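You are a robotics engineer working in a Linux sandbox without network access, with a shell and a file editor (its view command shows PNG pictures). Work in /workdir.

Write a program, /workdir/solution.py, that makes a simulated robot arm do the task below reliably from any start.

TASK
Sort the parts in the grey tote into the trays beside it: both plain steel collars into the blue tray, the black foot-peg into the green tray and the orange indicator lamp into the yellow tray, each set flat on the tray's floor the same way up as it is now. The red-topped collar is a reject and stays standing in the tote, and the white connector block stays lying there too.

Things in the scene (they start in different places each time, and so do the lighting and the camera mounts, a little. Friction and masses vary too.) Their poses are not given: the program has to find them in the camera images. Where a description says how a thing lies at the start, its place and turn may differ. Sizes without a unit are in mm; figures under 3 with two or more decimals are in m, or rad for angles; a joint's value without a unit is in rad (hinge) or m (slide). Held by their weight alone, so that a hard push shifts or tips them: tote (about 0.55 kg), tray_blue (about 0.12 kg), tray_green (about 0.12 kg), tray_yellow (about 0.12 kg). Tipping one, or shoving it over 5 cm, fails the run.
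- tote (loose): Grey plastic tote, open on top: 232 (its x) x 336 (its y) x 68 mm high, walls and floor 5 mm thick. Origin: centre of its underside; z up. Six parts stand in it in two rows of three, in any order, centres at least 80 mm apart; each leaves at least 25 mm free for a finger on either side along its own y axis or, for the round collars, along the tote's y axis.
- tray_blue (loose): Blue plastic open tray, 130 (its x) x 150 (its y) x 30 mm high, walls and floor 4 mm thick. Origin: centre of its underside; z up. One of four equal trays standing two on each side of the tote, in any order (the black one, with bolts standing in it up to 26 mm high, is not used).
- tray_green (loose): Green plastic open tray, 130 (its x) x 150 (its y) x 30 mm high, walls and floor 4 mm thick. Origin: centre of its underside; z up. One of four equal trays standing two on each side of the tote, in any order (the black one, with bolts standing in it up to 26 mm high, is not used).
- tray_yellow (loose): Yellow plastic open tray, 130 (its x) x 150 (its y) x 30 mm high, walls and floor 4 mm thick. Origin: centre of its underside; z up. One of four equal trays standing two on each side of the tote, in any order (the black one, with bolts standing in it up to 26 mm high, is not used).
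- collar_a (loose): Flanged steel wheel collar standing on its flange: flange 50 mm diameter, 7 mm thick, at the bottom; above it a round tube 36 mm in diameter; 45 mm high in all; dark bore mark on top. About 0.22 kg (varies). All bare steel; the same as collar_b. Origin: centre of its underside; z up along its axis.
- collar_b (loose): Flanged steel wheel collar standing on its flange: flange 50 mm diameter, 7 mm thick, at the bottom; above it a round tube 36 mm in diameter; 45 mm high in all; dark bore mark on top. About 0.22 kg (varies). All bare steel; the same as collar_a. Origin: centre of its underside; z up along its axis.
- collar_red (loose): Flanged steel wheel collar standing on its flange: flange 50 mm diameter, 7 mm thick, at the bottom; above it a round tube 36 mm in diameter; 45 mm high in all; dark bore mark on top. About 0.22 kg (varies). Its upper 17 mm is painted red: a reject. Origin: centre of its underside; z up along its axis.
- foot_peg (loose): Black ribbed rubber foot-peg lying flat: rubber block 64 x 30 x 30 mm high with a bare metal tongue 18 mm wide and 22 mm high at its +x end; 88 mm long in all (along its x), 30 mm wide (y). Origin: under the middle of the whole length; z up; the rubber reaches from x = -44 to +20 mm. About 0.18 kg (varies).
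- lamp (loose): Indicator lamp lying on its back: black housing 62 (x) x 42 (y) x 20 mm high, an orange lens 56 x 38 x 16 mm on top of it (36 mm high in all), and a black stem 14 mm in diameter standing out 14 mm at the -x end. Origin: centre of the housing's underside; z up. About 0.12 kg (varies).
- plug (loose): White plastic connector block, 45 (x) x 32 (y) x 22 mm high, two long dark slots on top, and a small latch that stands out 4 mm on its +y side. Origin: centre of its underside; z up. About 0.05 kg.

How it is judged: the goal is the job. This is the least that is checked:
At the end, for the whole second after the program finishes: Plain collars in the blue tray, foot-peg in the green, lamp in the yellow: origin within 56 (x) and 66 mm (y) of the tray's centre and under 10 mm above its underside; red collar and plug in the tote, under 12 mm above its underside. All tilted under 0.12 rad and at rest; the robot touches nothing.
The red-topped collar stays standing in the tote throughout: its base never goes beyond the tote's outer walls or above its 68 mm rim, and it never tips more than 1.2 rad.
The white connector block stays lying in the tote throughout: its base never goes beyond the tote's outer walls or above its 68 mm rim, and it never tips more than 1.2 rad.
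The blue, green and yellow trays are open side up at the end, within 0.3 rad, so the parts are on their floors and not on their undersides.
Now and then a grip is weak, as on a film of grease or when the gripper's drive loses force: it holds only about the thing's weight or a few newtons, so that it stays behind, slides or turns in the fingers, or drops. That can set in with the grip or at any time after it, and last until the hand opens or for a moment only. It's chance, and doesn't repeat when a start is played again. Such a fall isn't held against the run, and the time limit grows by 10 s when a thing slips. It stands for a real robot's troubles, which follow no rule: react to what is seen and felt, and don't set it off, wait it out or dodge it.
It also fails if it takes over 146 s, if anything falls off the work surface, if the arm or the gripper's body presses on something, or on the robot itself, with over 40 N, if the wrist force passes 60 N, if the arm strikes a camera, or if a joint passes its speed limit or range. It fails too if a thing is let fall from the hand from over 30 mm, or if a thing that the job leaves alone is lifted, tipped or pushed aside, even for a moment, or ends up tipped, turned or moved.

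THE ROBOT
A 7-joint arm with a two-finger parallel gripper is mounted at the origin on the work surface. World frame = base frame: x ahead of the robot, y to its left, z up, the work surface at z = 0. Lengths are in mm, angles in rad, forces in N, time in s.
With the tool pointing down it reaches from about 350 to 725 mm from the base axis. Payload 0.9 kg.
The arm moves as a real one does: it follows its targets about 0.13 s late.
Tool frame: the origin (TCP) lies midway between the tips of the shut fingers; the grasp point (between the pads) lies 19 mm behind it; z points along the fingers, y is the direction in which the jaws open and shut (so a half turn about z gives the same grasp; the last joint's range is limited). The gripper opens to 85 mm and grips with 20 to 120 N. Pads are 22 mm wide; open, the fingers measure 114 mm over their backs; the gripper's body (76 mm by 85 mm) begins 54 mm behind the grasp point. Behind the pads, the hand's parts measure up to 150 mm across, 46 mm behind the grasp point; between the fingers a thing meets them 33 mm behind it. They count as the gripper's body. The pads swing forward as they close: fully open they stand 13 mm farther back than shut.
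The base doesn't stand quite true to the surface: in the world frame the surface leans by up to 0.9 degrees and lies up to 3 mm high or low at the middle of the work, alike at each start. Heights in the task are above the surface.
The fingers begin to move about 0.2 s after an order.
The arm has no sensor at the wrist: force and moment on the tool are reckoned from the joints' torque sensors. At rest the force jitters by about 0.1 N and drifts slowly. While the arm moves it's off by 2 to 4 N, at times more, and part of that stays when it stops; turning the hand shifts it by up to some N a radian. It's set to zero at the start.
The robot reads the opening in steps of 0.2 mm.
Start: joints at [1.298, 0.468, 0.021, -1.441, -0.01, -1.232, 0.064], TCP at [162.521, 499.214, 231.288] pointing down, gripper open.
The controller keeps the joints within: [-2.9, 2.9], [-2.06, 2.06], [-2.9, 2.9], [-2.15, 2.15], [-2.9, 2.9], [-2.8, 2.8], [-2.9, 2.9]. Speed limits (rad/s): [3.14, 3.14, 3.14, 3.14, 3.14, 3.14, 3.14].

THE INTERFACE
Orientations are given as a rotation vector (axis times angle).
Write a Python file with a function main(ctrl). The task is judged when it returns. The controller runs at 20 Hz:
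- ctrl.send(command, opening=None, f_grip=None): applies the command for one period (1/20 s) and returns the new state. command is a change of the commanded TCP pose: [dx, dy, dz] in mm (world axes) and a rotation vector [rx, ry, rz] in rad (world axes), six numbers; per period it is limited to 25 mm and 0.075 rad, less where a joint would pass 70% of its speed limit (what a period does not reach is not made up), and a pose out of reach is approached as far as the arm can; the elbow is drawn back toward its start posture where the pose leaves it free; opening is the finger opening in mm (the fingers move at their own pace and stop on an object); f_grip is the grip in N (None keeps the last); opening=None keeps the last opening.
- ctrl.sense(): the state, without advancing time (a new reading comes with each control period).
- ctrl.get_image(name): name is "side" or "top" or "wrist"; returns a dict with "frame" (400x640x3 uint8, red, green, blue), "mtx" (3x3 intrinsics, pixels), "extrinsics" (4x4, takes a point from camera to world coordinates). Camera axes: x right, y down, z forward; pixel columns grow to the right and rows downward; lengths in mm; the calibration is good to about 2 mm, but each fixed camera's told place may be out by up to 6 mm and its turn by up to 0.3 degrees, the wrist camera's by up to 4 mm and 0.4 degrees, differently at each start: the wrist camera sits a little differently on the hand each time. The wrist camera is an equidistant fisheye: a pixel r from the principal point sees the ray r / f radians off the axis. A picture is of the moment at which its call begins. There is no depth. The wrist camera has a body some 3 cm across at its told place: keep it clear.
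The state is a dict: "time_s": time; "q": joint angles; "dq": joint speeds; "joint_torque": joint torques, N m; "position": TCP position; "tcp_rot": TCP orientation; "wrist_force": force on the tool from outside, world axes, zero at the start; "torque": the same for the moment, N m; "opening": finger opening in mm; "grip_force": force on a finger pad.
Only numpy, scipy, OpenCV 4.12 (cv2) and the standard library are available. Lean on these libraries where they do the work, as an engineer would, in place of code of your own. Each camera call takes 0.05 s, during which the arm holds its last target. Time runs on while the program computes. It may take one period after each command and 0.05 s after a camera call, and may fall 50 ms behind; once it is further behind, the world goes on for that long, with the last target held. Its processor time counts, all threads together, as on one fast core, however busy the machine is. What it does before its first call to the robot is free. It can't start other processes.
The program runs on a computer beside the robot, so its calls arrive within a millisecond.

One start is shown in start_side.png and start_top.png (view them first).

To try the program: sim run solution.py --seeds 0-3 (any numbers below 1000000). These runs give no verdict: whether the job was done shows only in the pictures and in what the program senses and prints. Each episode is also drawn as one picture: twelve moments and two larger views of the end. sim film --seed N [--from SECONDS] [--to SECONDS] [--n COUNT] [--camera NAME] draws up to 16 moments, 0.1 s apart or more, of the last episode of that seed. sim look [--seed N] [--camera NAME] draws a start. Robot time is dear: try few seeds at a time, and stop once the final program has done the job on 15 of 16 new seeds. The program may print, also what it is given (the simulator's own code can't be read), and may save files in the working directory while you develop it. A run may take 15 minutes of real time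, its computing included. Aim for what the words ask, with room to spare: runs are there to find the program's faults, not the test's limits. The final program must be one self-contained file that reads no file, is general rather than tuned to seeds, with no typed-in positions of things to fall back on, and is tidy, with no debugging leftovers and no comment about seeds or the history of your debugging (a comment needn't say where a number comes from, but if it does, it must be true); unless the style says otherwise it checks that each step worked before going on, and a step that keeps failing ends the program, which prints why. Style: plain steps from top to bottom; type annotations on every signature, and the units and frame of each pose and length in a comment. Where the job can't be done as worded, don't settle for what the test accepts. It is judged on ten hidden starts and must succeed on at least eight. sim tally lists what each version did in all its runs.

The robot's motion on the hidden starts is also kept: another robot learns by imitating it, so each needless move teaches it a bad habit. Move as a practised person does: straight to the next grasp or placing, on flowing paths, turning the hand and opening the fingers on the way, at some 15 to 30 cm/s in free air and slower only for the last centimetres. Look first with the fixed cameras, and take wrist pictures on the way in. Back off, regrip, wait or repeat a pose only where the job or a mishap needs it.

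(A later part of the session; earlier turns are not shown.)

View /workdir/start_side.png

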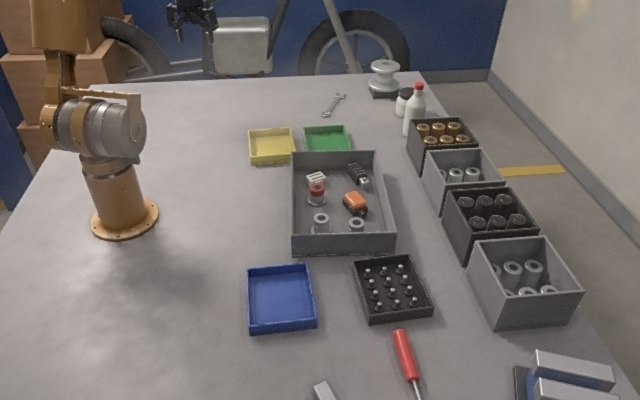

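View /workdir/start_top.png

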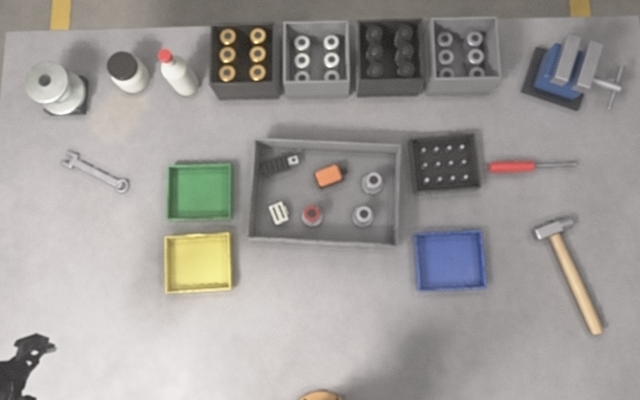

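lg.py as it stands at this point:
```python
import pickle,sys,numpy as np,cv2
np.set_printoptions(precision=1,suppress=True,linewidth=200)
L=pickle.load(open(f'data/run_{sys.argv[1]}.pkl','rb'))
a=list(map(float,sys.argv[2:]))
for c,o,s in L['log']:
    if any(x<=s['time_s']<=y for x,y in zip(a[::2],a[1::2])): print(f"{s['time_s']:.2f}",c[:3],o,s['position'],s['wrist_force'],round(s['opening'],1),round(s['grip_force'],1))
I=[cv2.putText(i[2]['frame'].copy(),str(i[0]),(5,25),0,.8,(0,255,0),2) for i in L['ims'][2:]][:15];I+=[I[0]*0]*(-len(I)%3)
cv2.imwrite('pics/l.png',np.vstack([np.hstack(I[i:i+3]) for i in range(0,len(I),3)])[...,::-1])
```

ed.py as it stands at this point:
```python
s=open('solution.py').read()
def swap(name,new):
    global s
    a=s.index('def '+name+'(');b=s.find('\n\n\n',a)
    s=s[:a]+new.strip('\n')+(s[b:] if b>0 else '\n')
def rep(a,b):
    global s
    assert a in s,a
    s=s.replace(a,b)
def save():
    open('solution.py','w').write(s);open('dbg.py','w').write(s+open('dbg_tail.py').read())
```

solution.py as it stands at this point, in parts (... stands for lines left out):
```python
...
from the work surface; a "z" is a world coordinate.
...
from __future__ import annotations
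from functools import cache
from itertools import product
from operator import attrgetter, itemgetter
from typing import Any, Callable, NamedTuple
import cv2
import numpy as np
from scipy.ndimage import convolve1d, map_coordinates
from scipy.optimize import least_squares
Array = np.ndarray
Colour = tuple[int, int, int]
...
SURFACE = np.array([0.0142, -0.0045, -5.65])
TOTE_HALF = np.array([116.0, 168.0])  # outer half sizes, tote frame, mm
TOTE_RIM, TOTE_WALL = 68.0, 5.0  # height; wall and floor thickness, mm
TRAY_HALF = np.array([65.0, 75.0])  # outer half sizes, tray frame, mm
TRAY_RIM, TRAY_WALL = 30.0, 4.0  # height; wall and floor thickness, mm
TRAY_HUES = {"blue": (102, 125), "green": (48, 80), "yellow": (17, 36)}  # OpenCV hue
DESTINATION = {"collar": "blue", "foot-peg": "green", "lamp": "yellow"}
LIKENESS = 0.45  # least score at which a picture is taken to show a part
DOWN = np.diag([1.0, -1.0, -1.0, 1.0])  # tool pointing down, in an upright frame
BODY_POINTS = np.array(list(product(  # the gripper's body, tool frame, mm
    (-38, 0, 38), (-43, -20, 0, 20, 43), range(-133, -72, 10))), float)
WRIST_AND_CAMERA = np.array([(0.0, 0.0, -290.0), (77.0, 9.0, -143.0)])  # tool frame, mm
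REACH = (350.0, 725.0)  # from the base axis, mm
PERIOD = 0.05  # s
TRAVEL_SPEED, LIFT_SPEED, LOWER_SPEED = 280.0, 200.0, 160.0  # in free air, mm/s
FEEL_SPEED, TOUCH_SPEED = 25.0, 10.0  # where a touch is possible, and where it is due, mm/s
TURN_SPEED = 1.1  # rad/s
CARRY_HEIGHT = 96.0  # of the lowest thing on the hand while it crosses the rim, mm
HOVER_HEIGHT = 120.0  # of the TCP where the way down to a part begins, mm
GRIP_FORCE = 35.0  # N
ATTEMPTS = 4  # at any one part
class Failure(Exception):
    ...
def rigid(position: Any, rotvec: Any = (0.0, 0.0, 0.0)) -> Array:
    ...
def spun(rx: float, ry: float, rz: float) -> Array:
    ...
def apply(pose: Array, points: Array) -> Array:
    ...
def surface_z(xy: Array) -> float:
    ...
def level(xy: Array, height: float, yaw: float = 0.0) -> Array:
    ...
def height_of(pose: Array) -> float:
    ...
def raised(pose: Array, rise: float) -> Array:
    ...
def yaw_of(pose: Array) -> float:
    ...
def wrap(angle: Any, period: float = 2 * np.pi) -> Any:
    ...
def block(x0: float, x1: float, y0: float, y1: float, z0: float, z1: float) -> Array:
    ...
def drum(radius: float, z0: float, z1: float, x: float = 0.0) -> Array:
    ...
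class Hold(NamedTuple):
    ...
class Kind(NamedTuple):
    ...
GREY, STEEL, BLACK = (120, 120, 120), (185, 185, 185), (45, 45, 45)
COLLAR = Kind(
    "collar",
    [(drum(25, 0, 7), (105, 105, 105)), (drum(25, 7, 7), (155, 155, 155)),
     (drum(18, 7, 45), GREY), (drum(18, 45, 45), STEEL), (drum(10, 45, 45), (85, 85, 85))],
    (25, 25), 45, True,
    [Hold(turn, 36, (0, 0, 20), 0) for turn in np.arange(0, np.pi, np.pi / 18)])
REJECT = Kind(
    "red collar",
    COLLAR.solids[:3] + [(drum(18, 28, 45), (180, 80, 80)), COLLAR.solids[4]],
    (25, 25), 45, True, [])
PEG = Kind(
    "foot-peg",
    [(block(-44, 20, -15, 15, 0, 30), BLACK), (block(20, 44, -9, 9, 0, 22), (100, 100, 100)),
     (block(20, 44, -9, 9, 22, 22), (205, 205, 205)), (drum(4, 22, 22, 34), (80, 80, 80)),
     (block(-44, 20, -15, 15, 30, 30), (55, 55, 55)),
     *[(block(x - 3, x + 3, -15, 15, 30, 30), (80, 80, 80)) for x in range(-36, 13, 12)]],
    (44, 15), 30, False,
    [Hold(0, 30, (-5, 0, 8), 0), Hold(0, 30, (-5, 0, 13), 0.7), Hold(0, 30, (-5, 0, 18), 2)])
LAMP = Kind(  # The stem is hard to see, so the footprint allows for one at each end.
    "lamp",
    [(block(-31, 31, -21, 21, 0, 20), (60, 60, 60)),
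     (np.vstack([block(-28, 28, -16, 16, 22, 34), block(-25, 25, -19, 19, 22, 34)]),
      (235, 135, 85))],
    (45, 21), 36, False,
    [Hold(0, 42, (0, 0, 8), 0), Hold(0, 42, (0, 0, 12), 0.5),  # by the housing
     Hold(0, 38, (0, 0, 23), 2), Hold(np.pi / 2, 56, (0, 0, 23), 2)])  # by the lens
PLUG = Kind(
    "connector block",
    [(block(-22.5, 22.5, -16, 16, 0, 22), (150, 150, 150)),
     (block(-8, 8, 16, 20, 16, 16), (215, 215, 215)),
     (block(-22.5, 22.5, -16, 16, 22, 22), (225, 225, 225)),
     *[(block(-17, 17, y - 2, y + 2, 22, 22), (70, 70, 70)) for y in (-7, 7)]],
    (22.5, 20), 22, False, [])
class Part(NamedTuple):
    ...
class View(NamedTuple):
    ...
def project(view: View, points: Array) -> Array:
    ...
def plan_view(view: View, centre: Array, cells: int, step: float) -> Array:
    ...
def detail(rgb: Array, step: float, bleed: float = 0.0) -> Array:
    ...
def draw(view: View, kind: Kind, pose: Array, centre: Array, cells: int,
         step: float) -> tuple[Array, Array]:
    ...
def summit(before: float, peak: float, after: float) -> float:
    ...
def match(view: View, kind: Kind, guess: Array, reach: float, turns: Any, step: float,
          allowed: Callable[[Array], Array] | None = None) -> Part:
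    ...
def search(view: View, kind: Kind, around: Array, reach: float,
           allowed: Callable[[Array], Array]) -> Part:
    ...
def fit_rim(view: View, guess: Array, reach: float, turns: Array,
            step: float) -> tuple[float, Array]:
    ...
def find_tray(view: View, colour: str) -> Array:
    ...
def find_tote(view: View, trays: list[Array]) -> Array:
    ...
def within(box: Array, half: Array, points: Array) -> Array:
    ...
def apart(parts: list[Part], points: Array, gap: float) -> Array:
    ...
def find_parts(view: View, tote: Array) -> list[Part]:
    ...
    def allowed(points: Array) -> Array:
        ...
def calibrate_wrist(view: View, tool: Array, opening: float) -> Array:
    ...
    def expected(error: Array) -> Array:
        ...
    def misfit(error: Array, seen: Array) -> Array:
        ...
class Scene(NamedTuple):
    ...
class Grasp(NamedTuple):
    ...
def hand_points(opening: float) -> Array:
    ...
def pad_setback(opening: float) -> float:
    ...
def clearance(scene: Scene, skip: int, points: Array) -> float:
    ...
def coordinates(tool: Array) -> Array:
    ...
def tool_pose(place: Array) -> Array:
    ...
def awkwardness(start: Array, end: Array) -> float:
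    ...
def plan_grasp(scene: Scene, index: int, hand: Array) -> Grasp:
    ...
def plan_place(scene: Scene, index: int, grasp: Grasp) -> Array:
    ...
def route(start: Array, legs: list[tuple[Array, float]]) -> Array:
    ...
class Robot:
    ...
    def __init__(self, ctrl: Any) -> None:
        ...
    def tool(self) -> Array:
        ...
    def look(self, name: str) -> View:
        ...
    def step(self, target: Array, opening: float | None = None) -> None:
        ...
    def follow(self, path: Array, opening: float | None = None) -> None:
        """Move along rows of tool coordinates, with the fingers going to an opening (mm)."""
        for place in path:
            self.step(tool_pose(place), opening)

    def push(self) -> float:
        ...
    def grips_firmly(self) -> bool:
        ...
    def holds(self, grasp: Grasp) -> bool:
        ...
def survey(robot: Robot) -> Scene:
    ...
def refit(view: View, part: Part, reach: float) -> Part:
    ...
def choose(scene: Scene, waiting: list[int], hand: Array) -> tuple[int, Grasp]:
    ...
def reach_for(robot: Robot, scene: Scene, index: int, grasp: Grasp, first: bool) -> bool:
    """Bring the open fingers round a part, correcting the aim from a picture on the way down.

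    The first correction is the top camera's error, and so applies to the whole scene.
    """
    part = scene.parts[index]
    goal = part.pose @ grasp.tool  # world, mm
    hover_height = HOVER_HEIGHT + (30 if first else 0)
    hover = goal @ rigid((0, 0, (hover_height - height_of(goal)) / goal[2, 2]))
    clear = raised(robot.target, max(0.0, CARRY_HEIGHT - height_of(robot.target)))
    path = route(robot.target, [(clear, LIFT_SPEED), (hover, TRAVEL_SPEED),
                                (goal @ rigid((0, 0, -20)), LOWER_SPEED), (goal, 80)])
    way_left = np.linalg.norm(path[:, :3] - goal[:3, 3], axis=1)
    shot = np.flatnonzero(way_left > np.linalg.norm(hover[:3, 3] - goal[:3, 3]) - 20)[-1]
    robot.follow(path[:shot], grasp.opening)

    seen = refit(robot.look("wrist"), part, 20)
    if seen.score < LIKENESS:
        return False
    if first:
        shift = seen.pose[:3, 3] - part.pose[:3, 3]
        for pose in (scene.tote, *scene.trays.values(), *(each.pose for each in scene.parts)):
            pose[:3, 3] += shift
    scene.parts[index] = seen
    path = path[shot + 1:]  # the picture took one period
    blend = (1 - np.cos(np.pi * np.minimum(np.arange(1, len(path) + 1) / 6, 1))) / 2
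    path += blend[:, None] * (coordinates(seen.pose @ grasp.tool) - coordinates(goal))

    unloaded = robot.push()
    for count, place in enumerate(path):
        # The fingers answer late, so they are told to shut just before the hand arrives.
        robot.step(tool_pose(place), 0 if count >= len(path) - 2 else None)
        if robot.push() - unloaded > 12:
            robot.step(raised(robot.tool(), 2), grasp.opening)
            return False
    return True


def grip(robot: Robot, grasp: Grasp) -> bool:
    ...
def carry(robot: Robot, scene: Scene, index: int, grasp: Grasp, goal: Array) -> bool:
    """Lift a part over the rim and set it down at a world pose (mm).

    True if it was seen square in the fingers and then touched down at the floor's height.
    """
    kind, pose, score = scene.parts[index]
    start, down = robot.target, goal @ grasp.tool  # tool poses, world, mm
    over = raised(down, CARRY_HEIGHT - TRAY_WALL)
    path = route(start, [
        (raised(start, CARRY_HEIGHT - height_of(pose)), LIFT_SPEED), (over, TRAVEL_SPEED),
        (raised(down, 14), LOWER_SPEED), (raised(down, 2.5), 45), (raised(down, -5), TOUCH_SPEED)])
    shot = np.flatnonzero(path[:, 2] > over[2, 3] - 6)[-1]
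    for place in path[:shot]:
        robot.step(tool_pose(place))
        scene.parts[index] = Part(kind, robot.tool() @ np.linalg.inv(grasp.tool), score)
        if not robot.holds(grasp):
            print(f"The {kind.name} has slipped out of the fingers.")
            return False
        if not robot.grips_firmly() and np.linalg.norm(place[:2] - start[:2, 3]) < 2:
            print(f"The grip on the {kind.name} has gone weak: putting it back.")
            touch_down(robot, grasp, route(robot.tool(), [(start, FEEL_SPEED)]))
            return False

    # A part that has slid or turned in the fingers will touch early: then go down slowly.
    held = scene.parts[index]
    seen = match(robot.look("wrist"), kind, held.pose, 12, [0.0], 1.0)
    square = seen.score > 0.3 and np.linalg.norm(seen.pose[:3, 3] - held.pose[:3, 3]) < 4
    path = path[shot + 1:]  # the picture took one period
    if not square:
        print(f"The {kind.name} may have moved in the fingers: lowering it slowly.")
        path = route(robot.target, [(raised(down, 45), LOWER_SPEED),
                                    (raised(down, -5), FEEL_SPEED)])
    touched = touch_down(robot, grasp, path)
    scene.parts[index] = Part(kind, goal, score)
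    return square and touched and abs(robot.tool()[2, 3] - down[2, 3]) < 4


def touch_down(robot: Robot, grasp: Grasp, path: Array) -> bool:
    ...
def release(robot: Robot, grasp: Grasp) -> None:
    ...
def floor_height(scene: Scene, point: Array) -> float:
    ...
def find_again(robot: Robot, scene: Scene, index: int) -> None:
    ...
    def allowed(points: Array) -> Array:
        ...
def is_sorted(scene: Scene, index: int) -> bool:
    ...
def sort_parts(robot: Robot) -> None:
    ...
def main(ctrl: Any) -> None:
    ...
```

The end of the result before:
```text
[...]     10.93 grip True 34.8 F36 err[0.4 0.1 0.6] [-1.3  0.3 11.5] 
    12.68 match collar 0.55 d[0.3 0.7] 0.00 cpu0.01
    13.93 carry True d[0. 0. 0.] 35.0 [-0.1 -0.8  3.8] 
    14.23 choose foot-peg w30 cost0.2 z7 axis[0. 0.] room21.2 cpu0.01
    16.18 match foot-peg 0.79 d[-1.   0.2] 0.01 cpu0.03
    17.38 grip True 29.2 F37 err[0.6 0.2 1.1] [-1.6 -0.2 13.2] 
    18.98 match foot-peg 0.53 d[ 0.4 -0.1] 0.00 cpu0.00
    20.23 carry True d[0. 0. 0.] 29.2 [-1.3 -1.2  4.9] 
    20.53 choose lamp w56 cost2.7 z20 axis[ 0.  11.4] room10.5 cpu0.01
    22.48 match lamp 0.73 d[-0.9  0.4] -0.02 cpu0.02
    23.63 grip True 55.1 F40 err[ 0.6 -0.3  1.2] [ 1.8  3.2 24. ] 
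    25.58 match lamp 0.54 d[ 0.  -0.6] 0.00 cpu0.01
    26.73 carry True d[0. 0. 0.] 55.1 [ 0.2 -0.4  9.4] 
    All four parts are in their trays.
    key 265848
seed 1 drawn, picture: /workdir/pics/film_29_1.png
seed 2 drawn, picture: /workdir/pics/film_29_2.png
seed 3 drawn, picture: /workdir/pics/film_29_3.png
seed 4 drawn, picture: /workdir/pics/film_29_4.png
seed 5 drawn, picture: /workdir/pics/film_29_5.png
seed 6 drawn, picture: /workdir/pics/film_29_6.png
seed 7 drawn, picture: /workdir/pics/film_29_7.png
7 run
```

```bash
cd /workdir; python3 lg.py 280197 25.9 27.3 16.2 17; sim film --seed 6 --from 20.8 --to 21.4 --n 6 --camera wrist;  sim film --seed 2 --from 26.2 --to 27.2 --n 6 --camera wrist
```

View /workdir/pics/film_29_6.png

View /workdir/pics/film_29_2.png

```text
16.22 [0. 0. 0.] 0 [549.8 -56.4  14.5] [-0.8  2.5 20.5] 41.0 38.7
16.27 [0.  0.  0.2] None [549.8 -56.4  14.5] [1.2 0.7 8.1] 41.0 36.9
16.32 [0.  0.  0.9] None [549.8 -56.4  14.5] [1.7 0.5 5.7] 41.0 36.7
16.37 [0.  0.  2.2] None [549.6 -56.4  14.5] [1.2 0.3 4.4] 41.0 36.5
16.42 [0. 0. 4.] None [549.3 -56.3  14.5] [1.1 0.4 1. ] 41.0 36.2
16.47 [0. 0. 6.] None [548.1 -56.1  14.8] [ 0.7  0.4 -0.8] 41.6 13.8
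16.52 [ -1.6   0.4 -12. ] None [546.9 -55.9  16.8] [-0.   0.2 -0.6] 41.6 10.4
16.57 [ 0.1 -0.  -0.1] None [547.4 -56.   18.5] [1.3 0.5 1. ] 41.6 9.4
16.62 [ 0.2 -0.  -0.1] None [547.7 -56.   18.3] [-0.2  0.7  1. ] 41.6 9.6
16.67 [ 0.3 -0.1 -0.2] None [548.2 -56.   17.7] [-0.2  0.3  1.3] 41.6 9.9
16.72 [ 0.3 -0.1 -0.3] None [548.3 -56.1  17. ] [-0.3  0.1  1.4] 41.6 10.4
16.77 [ 0.3 -0.1 -0.2] None [548.4 -56.2  16.3] [-0.5 -0.2  1.4] 41.8 10.0
16.82 [ 0.3 -0.1 -0.2] None [548.4 -56.2  15.7] [-0.7 -0.3  1.2] 41.8 9.9
16.87 [ 0.2 -0.  -0.1] None [548.7 -56.2  15.2] [-0.8 -0.4  1.3] 41.8 9.9
16.92 [ 0.1 -0.  -0.1] None [549.1 -56.2  14.9] [-0.6 -0.4  1.6] 41.8 9.8
16.97 [ 0. -0. -0.] None [549.4 -56.2  14.6] [-0.6 -0.4  1.4] 41.8 9.8
25.90 [-0.3 -2.4 -2.7] 39 [604.1  33.2 123.5] [-0.4 -1.6 -1.2] 40.8 38.9
25.95 [-1.2 -1.3 -4.3] 39 [604.9  29.8 122.3] [-0.4 -1.4 -0.5] 40.8 38.9
26.05 [ -4.6   0.3 -12.5] None [604.6  25.6 117.1] [-0.3 -1.5 -1.7] 40.8 38.9
26.10 [-3.2  1.1 -7.3] None [603.8  24.9 114. ] [-0.1 -1.8  0.6] 40.8 38.9
26.15 [-3.4  1.3 -7.4] None [602.3  24.6 107.3] [-0.4 -1.6  0.1] 40.8 38.9
26.20 [-3.4  1.3 -7.4] None [598.9  24.3  98.7] [-1.2 -1.6 -0.8] 40.8 38.9
26.25 [-3.3  1.2 -7.4] None [594.7  24.5  90.2] [-3.9  0.2 12.5] 40.8 40.4
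26.30 [ 8.8 -3.5 22. ] 39 [591.1  25.1  83.6] [-3.1 -5.6  2.9] 40.8 40.3
26.35 [0. 0. 0.] 39 [589.2  26.3  81.1] [-3.3 -1.1 -4.7] 40.8 39.8
26.40 [0. 0. 0.] 39 [589.8  26.8  84.4] [-4.2 -1.2 -2.7] 40.8 39.8
26.45 [0. 0. 0.] 39 [592.4  27.   88.4] [-1.6 -1.2 -1.9] 40.8 39.9
26.50 [0. 0. 0.] 39 [594.7  26.8  90.8] [-1.3 -1.4 -1.9] 40.8 39.9
26.55 [0. 0. 0.] 39 [595.1  26.3  92. ] [-2.2 -2.3 -2.7] 40.8 39.9
26.60 [0. 0. 0.] 39 [595.3  25.8  92.4] [-2.2 -2.4 -2.7] 40.8 39.9
26.65 [0. 0. 0.] 39 [595.7  25.5  92.7] [-2.3 -2.5 -2.6] 40.8 39.9
26.70 [0. 0. 0.] 39 [596.   25.3  93. ] [-2.2 -2.6 -2.4] 40.8 39.9
26.75 [0. 0. 0.] 39 [595.8  25.2  93.1] [-2.2 -2.8 -2.3] 40.8 39.9
26.80 [0. 0. 0.] 39 [595.4  25.1  93. ] [-2.3 -2.5 -2.2] 40.8 39.9
26.85 [0. 0. 0.] 39 [595.   25.   92.9] [-2.2 -2.7 -1.7] 40.8 39.9
26.90 [0. 0. 0.] 39 [594.6  24.9  92.8] [-2.4 -2.7 -1.7] 40.8 39.9
26.95 [0. 0. 0.] 39 [594.5  24.9  92.7] [-2.3 -2.5 -1.8] 40.8 39.9
27.00 [0. 0. 0.] 39 [594.5  24.9  92.6] [-2.2 -2.5 -1.9] 40.8 39.9
27.05 [0. 0. 0.] 39 [594.6  24.9  92.5] [-2.2 -2.6 -1.8] 40.8 39.9
27.10 [0. 0. 0.] 39 [594.6  24.9  92.5] [-2.2 -2.5 -1.8] 40.8 39.9
27.15 [0. 0. 0.] 39 [594.6  24.9  92.4] [-2.2 -2.6 -1.9] 40.8 39.9
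27.20 [0. 0. 0.] 39 [594.6  24.9  92.4] [-2.3 -2.6 -1.9] 40.8 39.9
27.25 [0. 0. 0.] 39 [594.6  24.8  92.4] [-2.2 -2.6 -1.7] 40.8 39.9
27.30 [0. 0. 0.] 39 [594.6  24.9  92.4] [-2.2 -2.6 -1.7] 40.8 39.9
picture: /workdir/pics/part_0_6.png
picture: /workdir/pics/part_1_2.png
```

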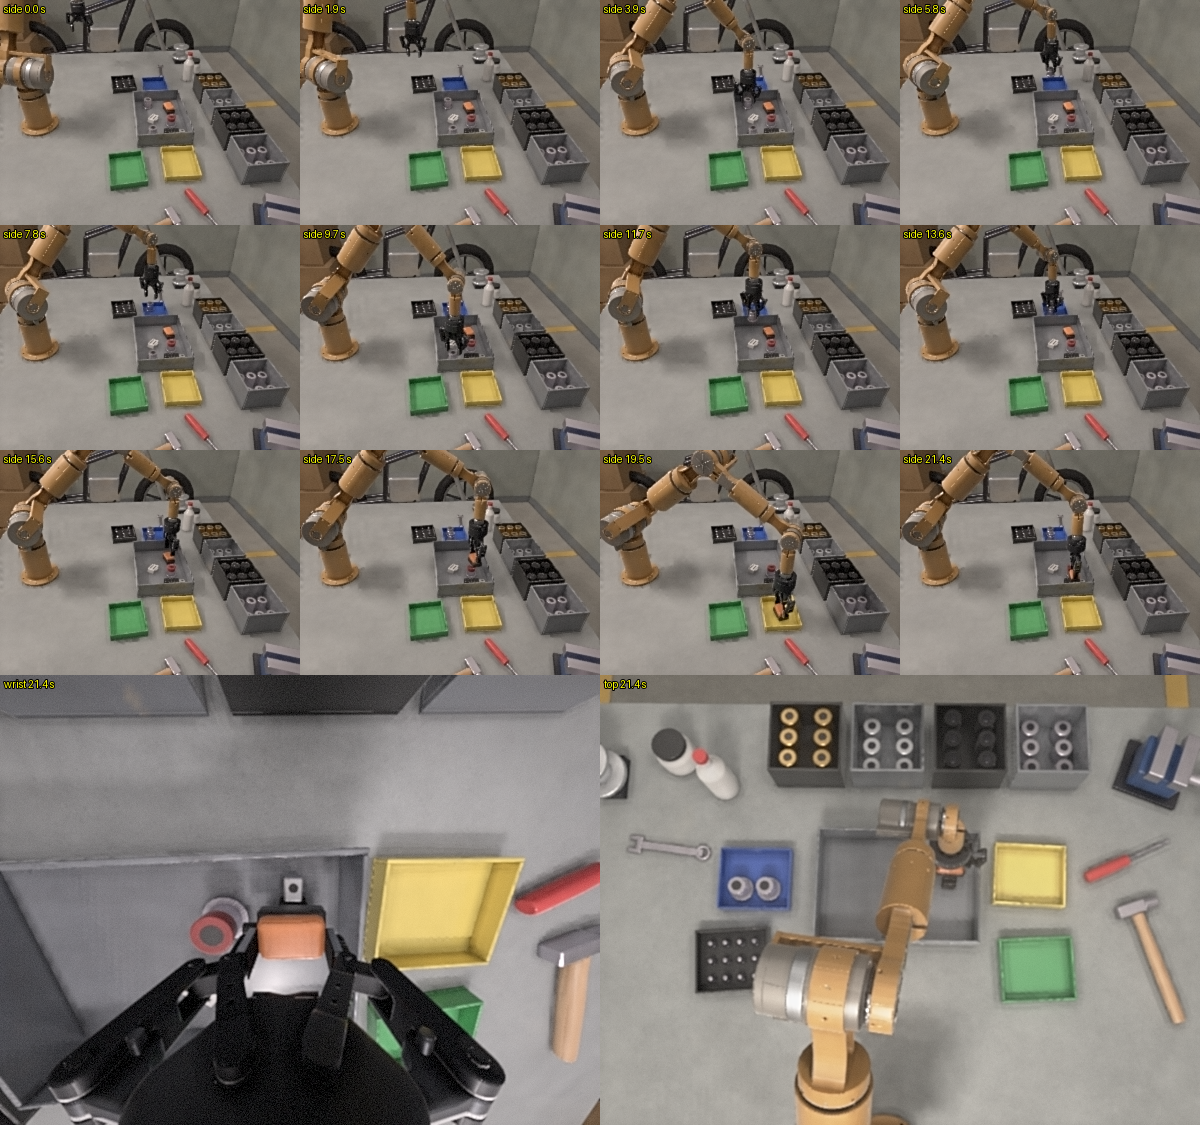

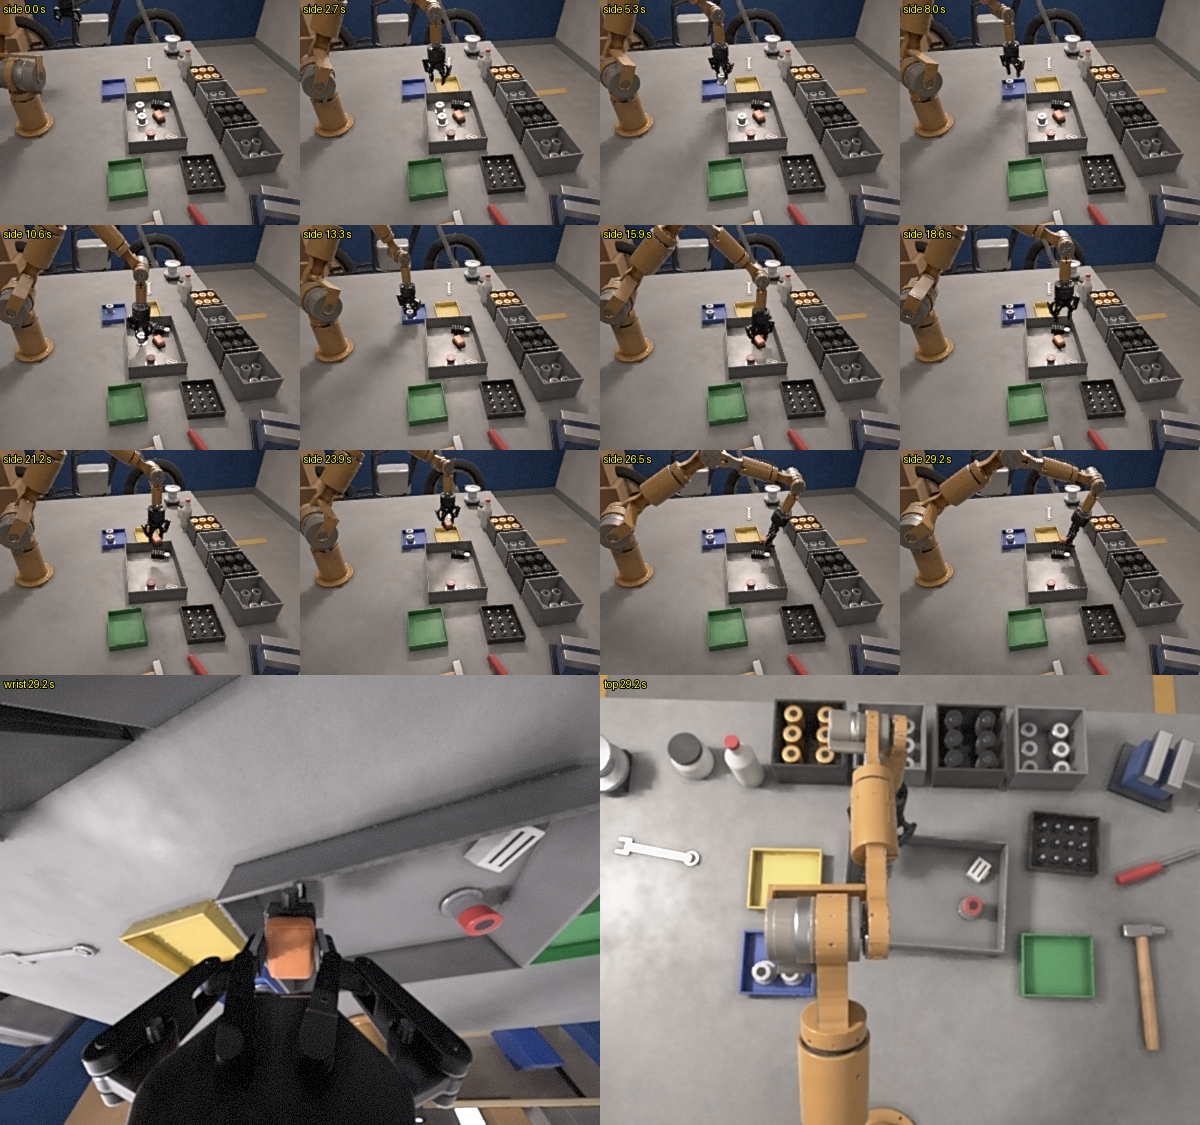

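```bash
cd /workdir; python3 - <<'E'
from ed import *
rep('''        """Move along rows of tool coordinates, with the fingers going to an opening (mm)."""
        for place in path:
            self.step(tool_pose(place), opening)''','''        """Move along rows of tool coordinates; once above all parts, go to an opening (mm)."""
        for place in path:
            self.step(tool_pose(place), opening if height_of(self.tool()) > TOTE_RIM else None)''')
rep('''    hover_height = HOVER_HEIGHT + (30 if first else 0)
    hover = goal @ rigid((0, 0, (hover_height - height_of(goal)) / goal[2, 2]))
''','''    up = np.array([0, 0, 1]) - goal[2, 1] * goal[:3, 1]  # as steep as the pads' plane allows
    hover = rigid(up * (HOVER_HEIGHT + (30 if first else 0) - height_of(goal)) / up[2]) @ goal
''')
rep("(goal @ rigid((0, 0, -20)), LOWER_SPEED)","(rigid(20 * up) @ goal, LOWER_SPEED)")
rep("seen.score > 0.3","seen.score > 0.25")
save()
E
cat > inj.py <<'E'

_I=dict(n=0,k=None,t=0)
_carry=carry
def carry(robot,scene,index,*a):
    if _I['k'] is None:
        g=np.random.default_rng(int(abs(scene.tote[1,3]))+SALT);_I['k']=g.integers(0,3);_I['at']=g.integers(13,30)
    _I['on']=_I['n']==_I['k'];_I['n']+=1;_I['t']=0
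    r=_carry(robot,scene,index,*a);_I['on']=False;return r
def _inject(c,o,f):
    if _I.get('on'):
        _I['t']+=1
        if _I['t']==_I['at']: print('INJECT',_I['at']);return c,_L['log'][-1][2]['opening']+2.5,f
        if _I['t']==_I['at']+DUR: return c,0,f
    return c,o,f
E
(cat dbg.py; echo "SALT=0;DUR=4"; cat inj.py) > drop.py; sim run drop.py --seeds 8-15 | grep -v -E "grip True|carry True|drawn"
```

```text
seed 8: ran (21.4 s, 0.55 s of it while the program computed)
  peaks (forces smoothed over 0.04 s; joint_speed as a share of its limit): {'wrist_N': 26.83, 'joint_speed': 0.25}
  printed:
    0 choose collar w36 cost0.0 z19 axis[0. 0.] room14.7 cpu0.03
    2.87 match collar 0.91 d[-0.5  2.8] 0.00 cpu0.01
    5.82 match collar 0.67 d[0.7 0.2] 0.00 cpu0.01
    7.37 choose foot-peg w30 cost0.4 z7 axis[0. 0.] room17.5 cpu0.01
    9.12 match foot-peg 0.72 d[-0.9 -0.3] -0.02 cpu0.02
    11.97 match foot-peg 0.37 d[ 2.1 -0.7] 0.00 cpu0.01
    12.97 carry False d[0. 0. 0.] 29.0 [-3.5 10.1 28.5] 
    14.37 match foot-peg 0.74 d[ 0.  -0.2] 0.01 cpu0.02
    14.37 find_again foot-peg 0.74 [ 400.5 -275.9    5.3] up[ 0. -0.  1.] 
    14.37 choose collar w36 cost0.0 z19 axis[0. 0.] room11.4 cpu0.02
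    15.55 match collar 0.90 d[0.2 1. ] 0.00 cpu0.00
    INJECT 29
    18.6 match collar 0.23 d[-4.2  4.6] 0.00 cpu0.01
    The collar may have moved in the fingers: lowering it slowly.
    18.7 carry False d[0. 0. 0.] 16.5 [-1.4  5.6 -0.9] 
    19.95 match collar 0.19 d[-0.8 -1. ] 0.00 cpu0.00
    Stopped: the collar is not to be seen the right way up.
    key 300844
seed 9: ran (19.4 s, 0.5 s of it while the program computed)
  peaks (forces smoothed over 0.04 s; joint_speed as a share of its limit): {'wrist_N': 18.6, 'joint_speed': 0.27}
  printed:
    0 choose collar w36 cost0.0 z19 axis[0. 0.] room13.3 cpu0.06
    2.85 match collar 0.88 d[-5.5 -1.8] 0.00 cpu0.00
    6.05 match collar 0.54 d[ 0.  -0.3] 0.00 cpu0.01
    7.6 choose foot-peg w30 cost0.1 z7 axis[0. 0.] room16.1 cpu0.05
    9.0 match foot-peg 0.76 d[-0.4  2. ] 0.01 cpu0.03
    11.45 match foot-peg 0.43 d[-0.7 -1.7] 0.00 cpu0.01
    12.95 choose collar w36 cost0.2 z19 axis[0. 0.] room13.9 cpu0.05
    14.35 match collar 0.88 d[-0.5  1. ] 0.00 cpu0.00
    INJECT 17
    The collar has slipped out of the fingers.
    16.8 carry False d[145.9 131.1  95.2] 24.0 [-0.8 -1.6 -0.6] 
    17.95 match collar 0.32 d[ 0.4 -0.4] 0.00 cpu0.00
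    Stopped: the collar is not to be seen the right way up.
    key 279141
seed 10: ran (27.99 s, 0.59 s of it while the program computed)
  peaks (forces smoothed over 0.04 s; joint_speed as a share of its limit): {'wrist_N': 19.6, 'joint_speed': 0.42}
  printed:
    0 choose collar w36 cost0.2 z19 axis[0. 0.] room9.5 cpu0.03
    2.69 match collar 0.88 d[-0.8  1.7] 0.00 cpu0.01
    5.84 match collar 0.28 d[ 0.7 -0.3] 0.00 cpu0.01
    7.39 choose collar w36 cost0.0 z19 axis[0. 0.] room25.1 cpu0.02
    9.44 match collar 0.87 d[ 0.7 -0.4] 0.00 cpu0.01
    12.34 match collar 0.29 d[0.6 0.1] 0.00 cpu0.01
    13.89 choose lamp w42 cost1.4 z8 axis[-11.4   0. ] room7.1 cpu0.02
    15.99 match lamp 0.76 d[ 0.7 -0.4] 0.00 cpu0.03
    INJECT 29
    The lamp has slipped out of the fingers.
    19.04 carry False d[ 11.2 -91.7  95.9] 30.1 [0.  0.5 0.4] 
    20.34 match lamp 0.51 d[-0.  0.] -0.00 cpu0.02
    20.34 find_again lamp 0.51 [542.4 321.6   4.6] up[ 0. -0.  1.] 
    20.34 choose foot-peg w30 cost0.6 z7 axis[0. 0.] room10.8 cpu0.00
    21.89 match foot-peg 0.77 d[ 0.1 -0.5] -0.01 cpu0.03
    24.24 match foot-peg 0.49 d[ 0.5 -0. ] 0.00 cpu0.01
    All four parts are in their trays.
    key 305505
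seed 11: ran (32.07 s, 0.47 s of it while the program computed)
  peaks (forces smoothed over 0.04 s; joint_speed as a share of its limit): {'wrist_N': 24.25, 'joint_speed': 0.46}
  printed:
    0 choose collar w36 cost0.4 z19 axis[0. 0.] room9.6 cpu0.02
    2.88 match collar 0.88 d[ 7.9 -1.1] 0.00 cpu0.01
    INJECT 29
    6.08 match collar 0.29 d[-5.6 -7.1] 0.00 cpu0.01
    The collar may have moved in the fingers: lowering it slowly.
    6.17 carry False d[0. 0. 0.] 16.5 [-0.5 -1.4  0.9] 
    7.42 match collar 0.84 d[ 0.3 -0.4] 0.00 cpu0.00
    7.42 find_again collar 0.84 [ 490.8 -236.5    7.4] up[ 0. -0.  1.] 
    7.42 choose collar w36 cost0.0 z19 axis[0. 0.] room10.0 cpu0.02
    8.38 match collar 0.88 d[1.8 6.1] 0.00 cpu0.01
    10.68 match collar 0.67 d[-1.1 -1.8] 0.00 cpu0.00
    12.22 choose collar w36 cost1.2 z19 axis[0. 0.] room6.1 cpu0.01
    13.47 match collar 0.89 d[1.4 1.5] 0.00 cpu0.01
    15.88 match collar 0.56 d[-0.2 -0.9] 0.00 cpu0.00
    17.43 choose lamp w42 cost0.7 z6 axis[0. 0.] room8.4 cpu0.00
    19.12 match lamp 0.84 d[-1.9  3.2] -0.00 cpu0.03
    22.02 match lamp 0.39 d[-1.6 -2.3] 0.00 cpu0.00
    23.52 choose foot-peg w30 cost1.4 z7 axis[0. 0.] room7.8 cpu0.00
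    25.77 match foot-peg 0.74 d[-1.5  2.8] 0.01 cpu0.03
    28.27 match foot-peg 0.40 d[ 0.6 -0.1] 0.00 cpu0.00
    All four parts are in their trays.
    key 275659
seed 12: ran (32.65 s, 0.55 s of it while the program computed)
  peaks (forces smoothed over 0.04 s; joint_speed as a share of its limit): {'wrist_N': 21.16, 'joint_speed': 0.42}
  printed:
    0 choose collar w36 cost0.4 z19 axis[0. 0.] room14.6 cpu0.02
    2.66 match collar 0.93 d[-1.  -1.8] 0.00 cpu0.01
    5.51 match collar 0.53 d[ 0.2 -0.1] 0.00 cpu0.01
    7.06 choose lamp w42 cost0.1 z6 axis[0. 0.] room12.1 cpu0.01
    8.86 match lamp 0.79 d[-0.8 -0.3] 0.00 cpu0.03
    INJECT 16
    The lamp has slipped out of the fingers.
    11.26 carry False d[ -45.6 -137.1   94.1] 30.1 [-0.7  0.3 -0.6] 
    12.56 match lamp 0.78 d[0.3 0.3] -0.00 cpu0.02
    12.56 find_again lamp 0.78 [582.3 101.    7.2] up[0. 0. 1.] 
    12.56 choose collar w36 cost0.2 z19 axis[0. 0.] room12.2 cpu0.03
    13.85 match collar 0.86 d[ 1.6 -0.6] 0.00 cpu0.00
    17.05 match collar 0.55 d[ 0.3 -0.3] 0.00 cpu0.00
    18.65 choose lamp w42 cost1.2 z6 axis[0. 0.] room4.2 cpu0.02
    20.1 match lamp 0.83 d[-0.5 -0.2] -0.00 cpu0.03
    22.65 match lamp 0.48 d[-0.9  0.1] 0.00 cpu0.01
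    24.2 choose foot-peg w30 cost0.9 z7 axis[0. 0.] room8.0 cpu0.00
    25.85 match foot-peg 0.77 d[0.1 0.2] 0.00 cpu0.02
    28.9 match foot-peg 0.40 d[ 0.1 -0.3] 0.00 cpu0.01
    All four parts are in their trays.
    key 288516
seed 13: ran (8.31 s, 0.46 s of it while the program computed)
  peaks (forces smoothed over 0.04 s; joint_speed as a share of its limit): {'wrist_N': 22.46, 'joint_speed': 0.19}
  printed:
    0 choose collar w36 cost0.2 z19 axis[0. 0.] room12.2 cpu0.02
    2.61 match collar 0.91 d[-3.9 -2.3] 0.00 cpu0.00
    INJECT 23
    The collar has slipped out of the fingers.
    5.56 carry False d[  50.6 -108.5   95.5] 24.0 [1.6 0.3 0.7] 
    6.86 match collar 0.28 d[-0.1 -0.1] 0.00 cpu0.00
    Stopped: the collar is not to be seen the right way up.
    key 303035
seed 14: ran (35.52 s, 0.52 s of it while the program computed)
  peaks (forces smoothed over 0.04 s; joint_speed as a share of its limit): {'wrist_N': 21.14, 'joint_speed': 0.2}
  printed:
    0 choose collar w36 cost0.4 z19 axis[0. 0.] room15.7 cpu0.04
    2.66 match collar 0.89 d[ 2.9 -4.5] 0.00 cpu0.01
    5.51 match collar 0.50 d[-0.1 -0.3] 0.00 cpu0.00
    7.06 choose collar w36 cost0.0 z19 axis[0. 0.] room12.0 cpu0.01
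    9.11 match collar 0.86 d[-0.3 -0.4] 0.00 cpu0.01
    INJECT 22
    The collar has slipped out of the fingers.
    11.81 carry False d[  -9.2 -131.1   94.9] 24.0 [-0.3 -0.6 -0.6] 
    13.11 match collar 0.88 d[0.1 0.4] 0.00 cpu0.00
    13.11 find_again collar 0.88 [531.6  98.1   6.5] up[ 0. -0.  1.] 
    13.11 choose collar w36 cost0.1 z19 axis[0. 0.] room11.1 cpu0.01
    13.61 match collar 0.89 d[-0.1 -0. ] 0.00 cpu0.00
    16.06 match collar 0.50 d[ 0.3 -0.2] 0.00 cpu0.01
    17.61 choose lamp w42 cost1.1 z6 axis[0. 0.] room6.8 cpu0.00
    18.86 match lamp 0.78 d[-1.2 -0.8] 0.01 cpu0.03
    21.71 match lamp 0.50 d[-2.  -1.2] 0.00 cpu0.01
    23.21 choose foot-peg w30 cost0.1 z7 axis[0. 0.] room18.1 cpu0.00
    25.06 match foot-peg 0.71 d[ 0.1 -1. ] 0.01 cpu0.03
    The grip on the foot-peg has gone weak: putting it back.
    26.96 carry False d[115.5 290.7   2.9] 30.0 [-0.8  0.7  0.2] 
    28.41 match foot-peg 0.73 d[ 0.1 -0.2] 0.01 cpu0.02
    28.41 find_again foot-peg 0.73 [494.8  16.9   6.3] up[ 0. -0.  1.] 
    28.41 choose foot-peg w30 cost0.0 z7 axis[0. 0.] room17.7 cpu0.00
    28.92 match foot-peg 0.74 d[-0.  -0.1] -0.01 cpu0.03
    31.77 match foot-peg 0.38 d[ 0.7 -0.6] 0.00 cpu0.01
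    All four parts are in their trays.
    key 300025
seed 15: ran (19.42 s, 0.47 s of it while the program computed)
  peaks (forces smoothed over 0.04 s; joint_speed as a share of its limit): {'wrist_N': 16.83, 'joint_speed': 0.28}
  printed:
    0 choose lamp w42 cost0.8 z6 axis[0. 0.] room15.3 cpu0.02
    2.38 match lamp 0.85 d[ 1.5 -5.1] -0.01 cpu0.02
    5.03 match lamp 0.52 d[-2.1 -0.5] 0.00 cpu0.01
    6.62 choose collar w36 cost0.0 z19 axis[0. 0.] room15.3 cpu0.02
    8.28 match collar 0.87 d[-0.5 -0.8] 0.00 cpu0.01
    11.03 match collar 0.69 d[-0.7  0.2] 0.00 cpu0.01
    12.57 choose collar w36 cost0.0 z19 axis[0. 0.] room15.2 cpu0.01
    13.82 match collar 0.87 d[-2.4  5.1] 0.00 cpu0.00
    INJECT 26
    16.52 match collar 0.64 d[ 3.  -3.1] 0.00 cpu0.01
    The collar may have moved in the fingers: lowering it slowly.
    16.77 carry False d[0. 0. 0.] 24.0 [ 0.2 -2.6  2.2] 
    17.98 match collar 0.33 d[-0.6 -0.1] 0.00 cpu0.00
    Stopped: the collar is not to be seen the right way up.
    key 276187
8 run
```

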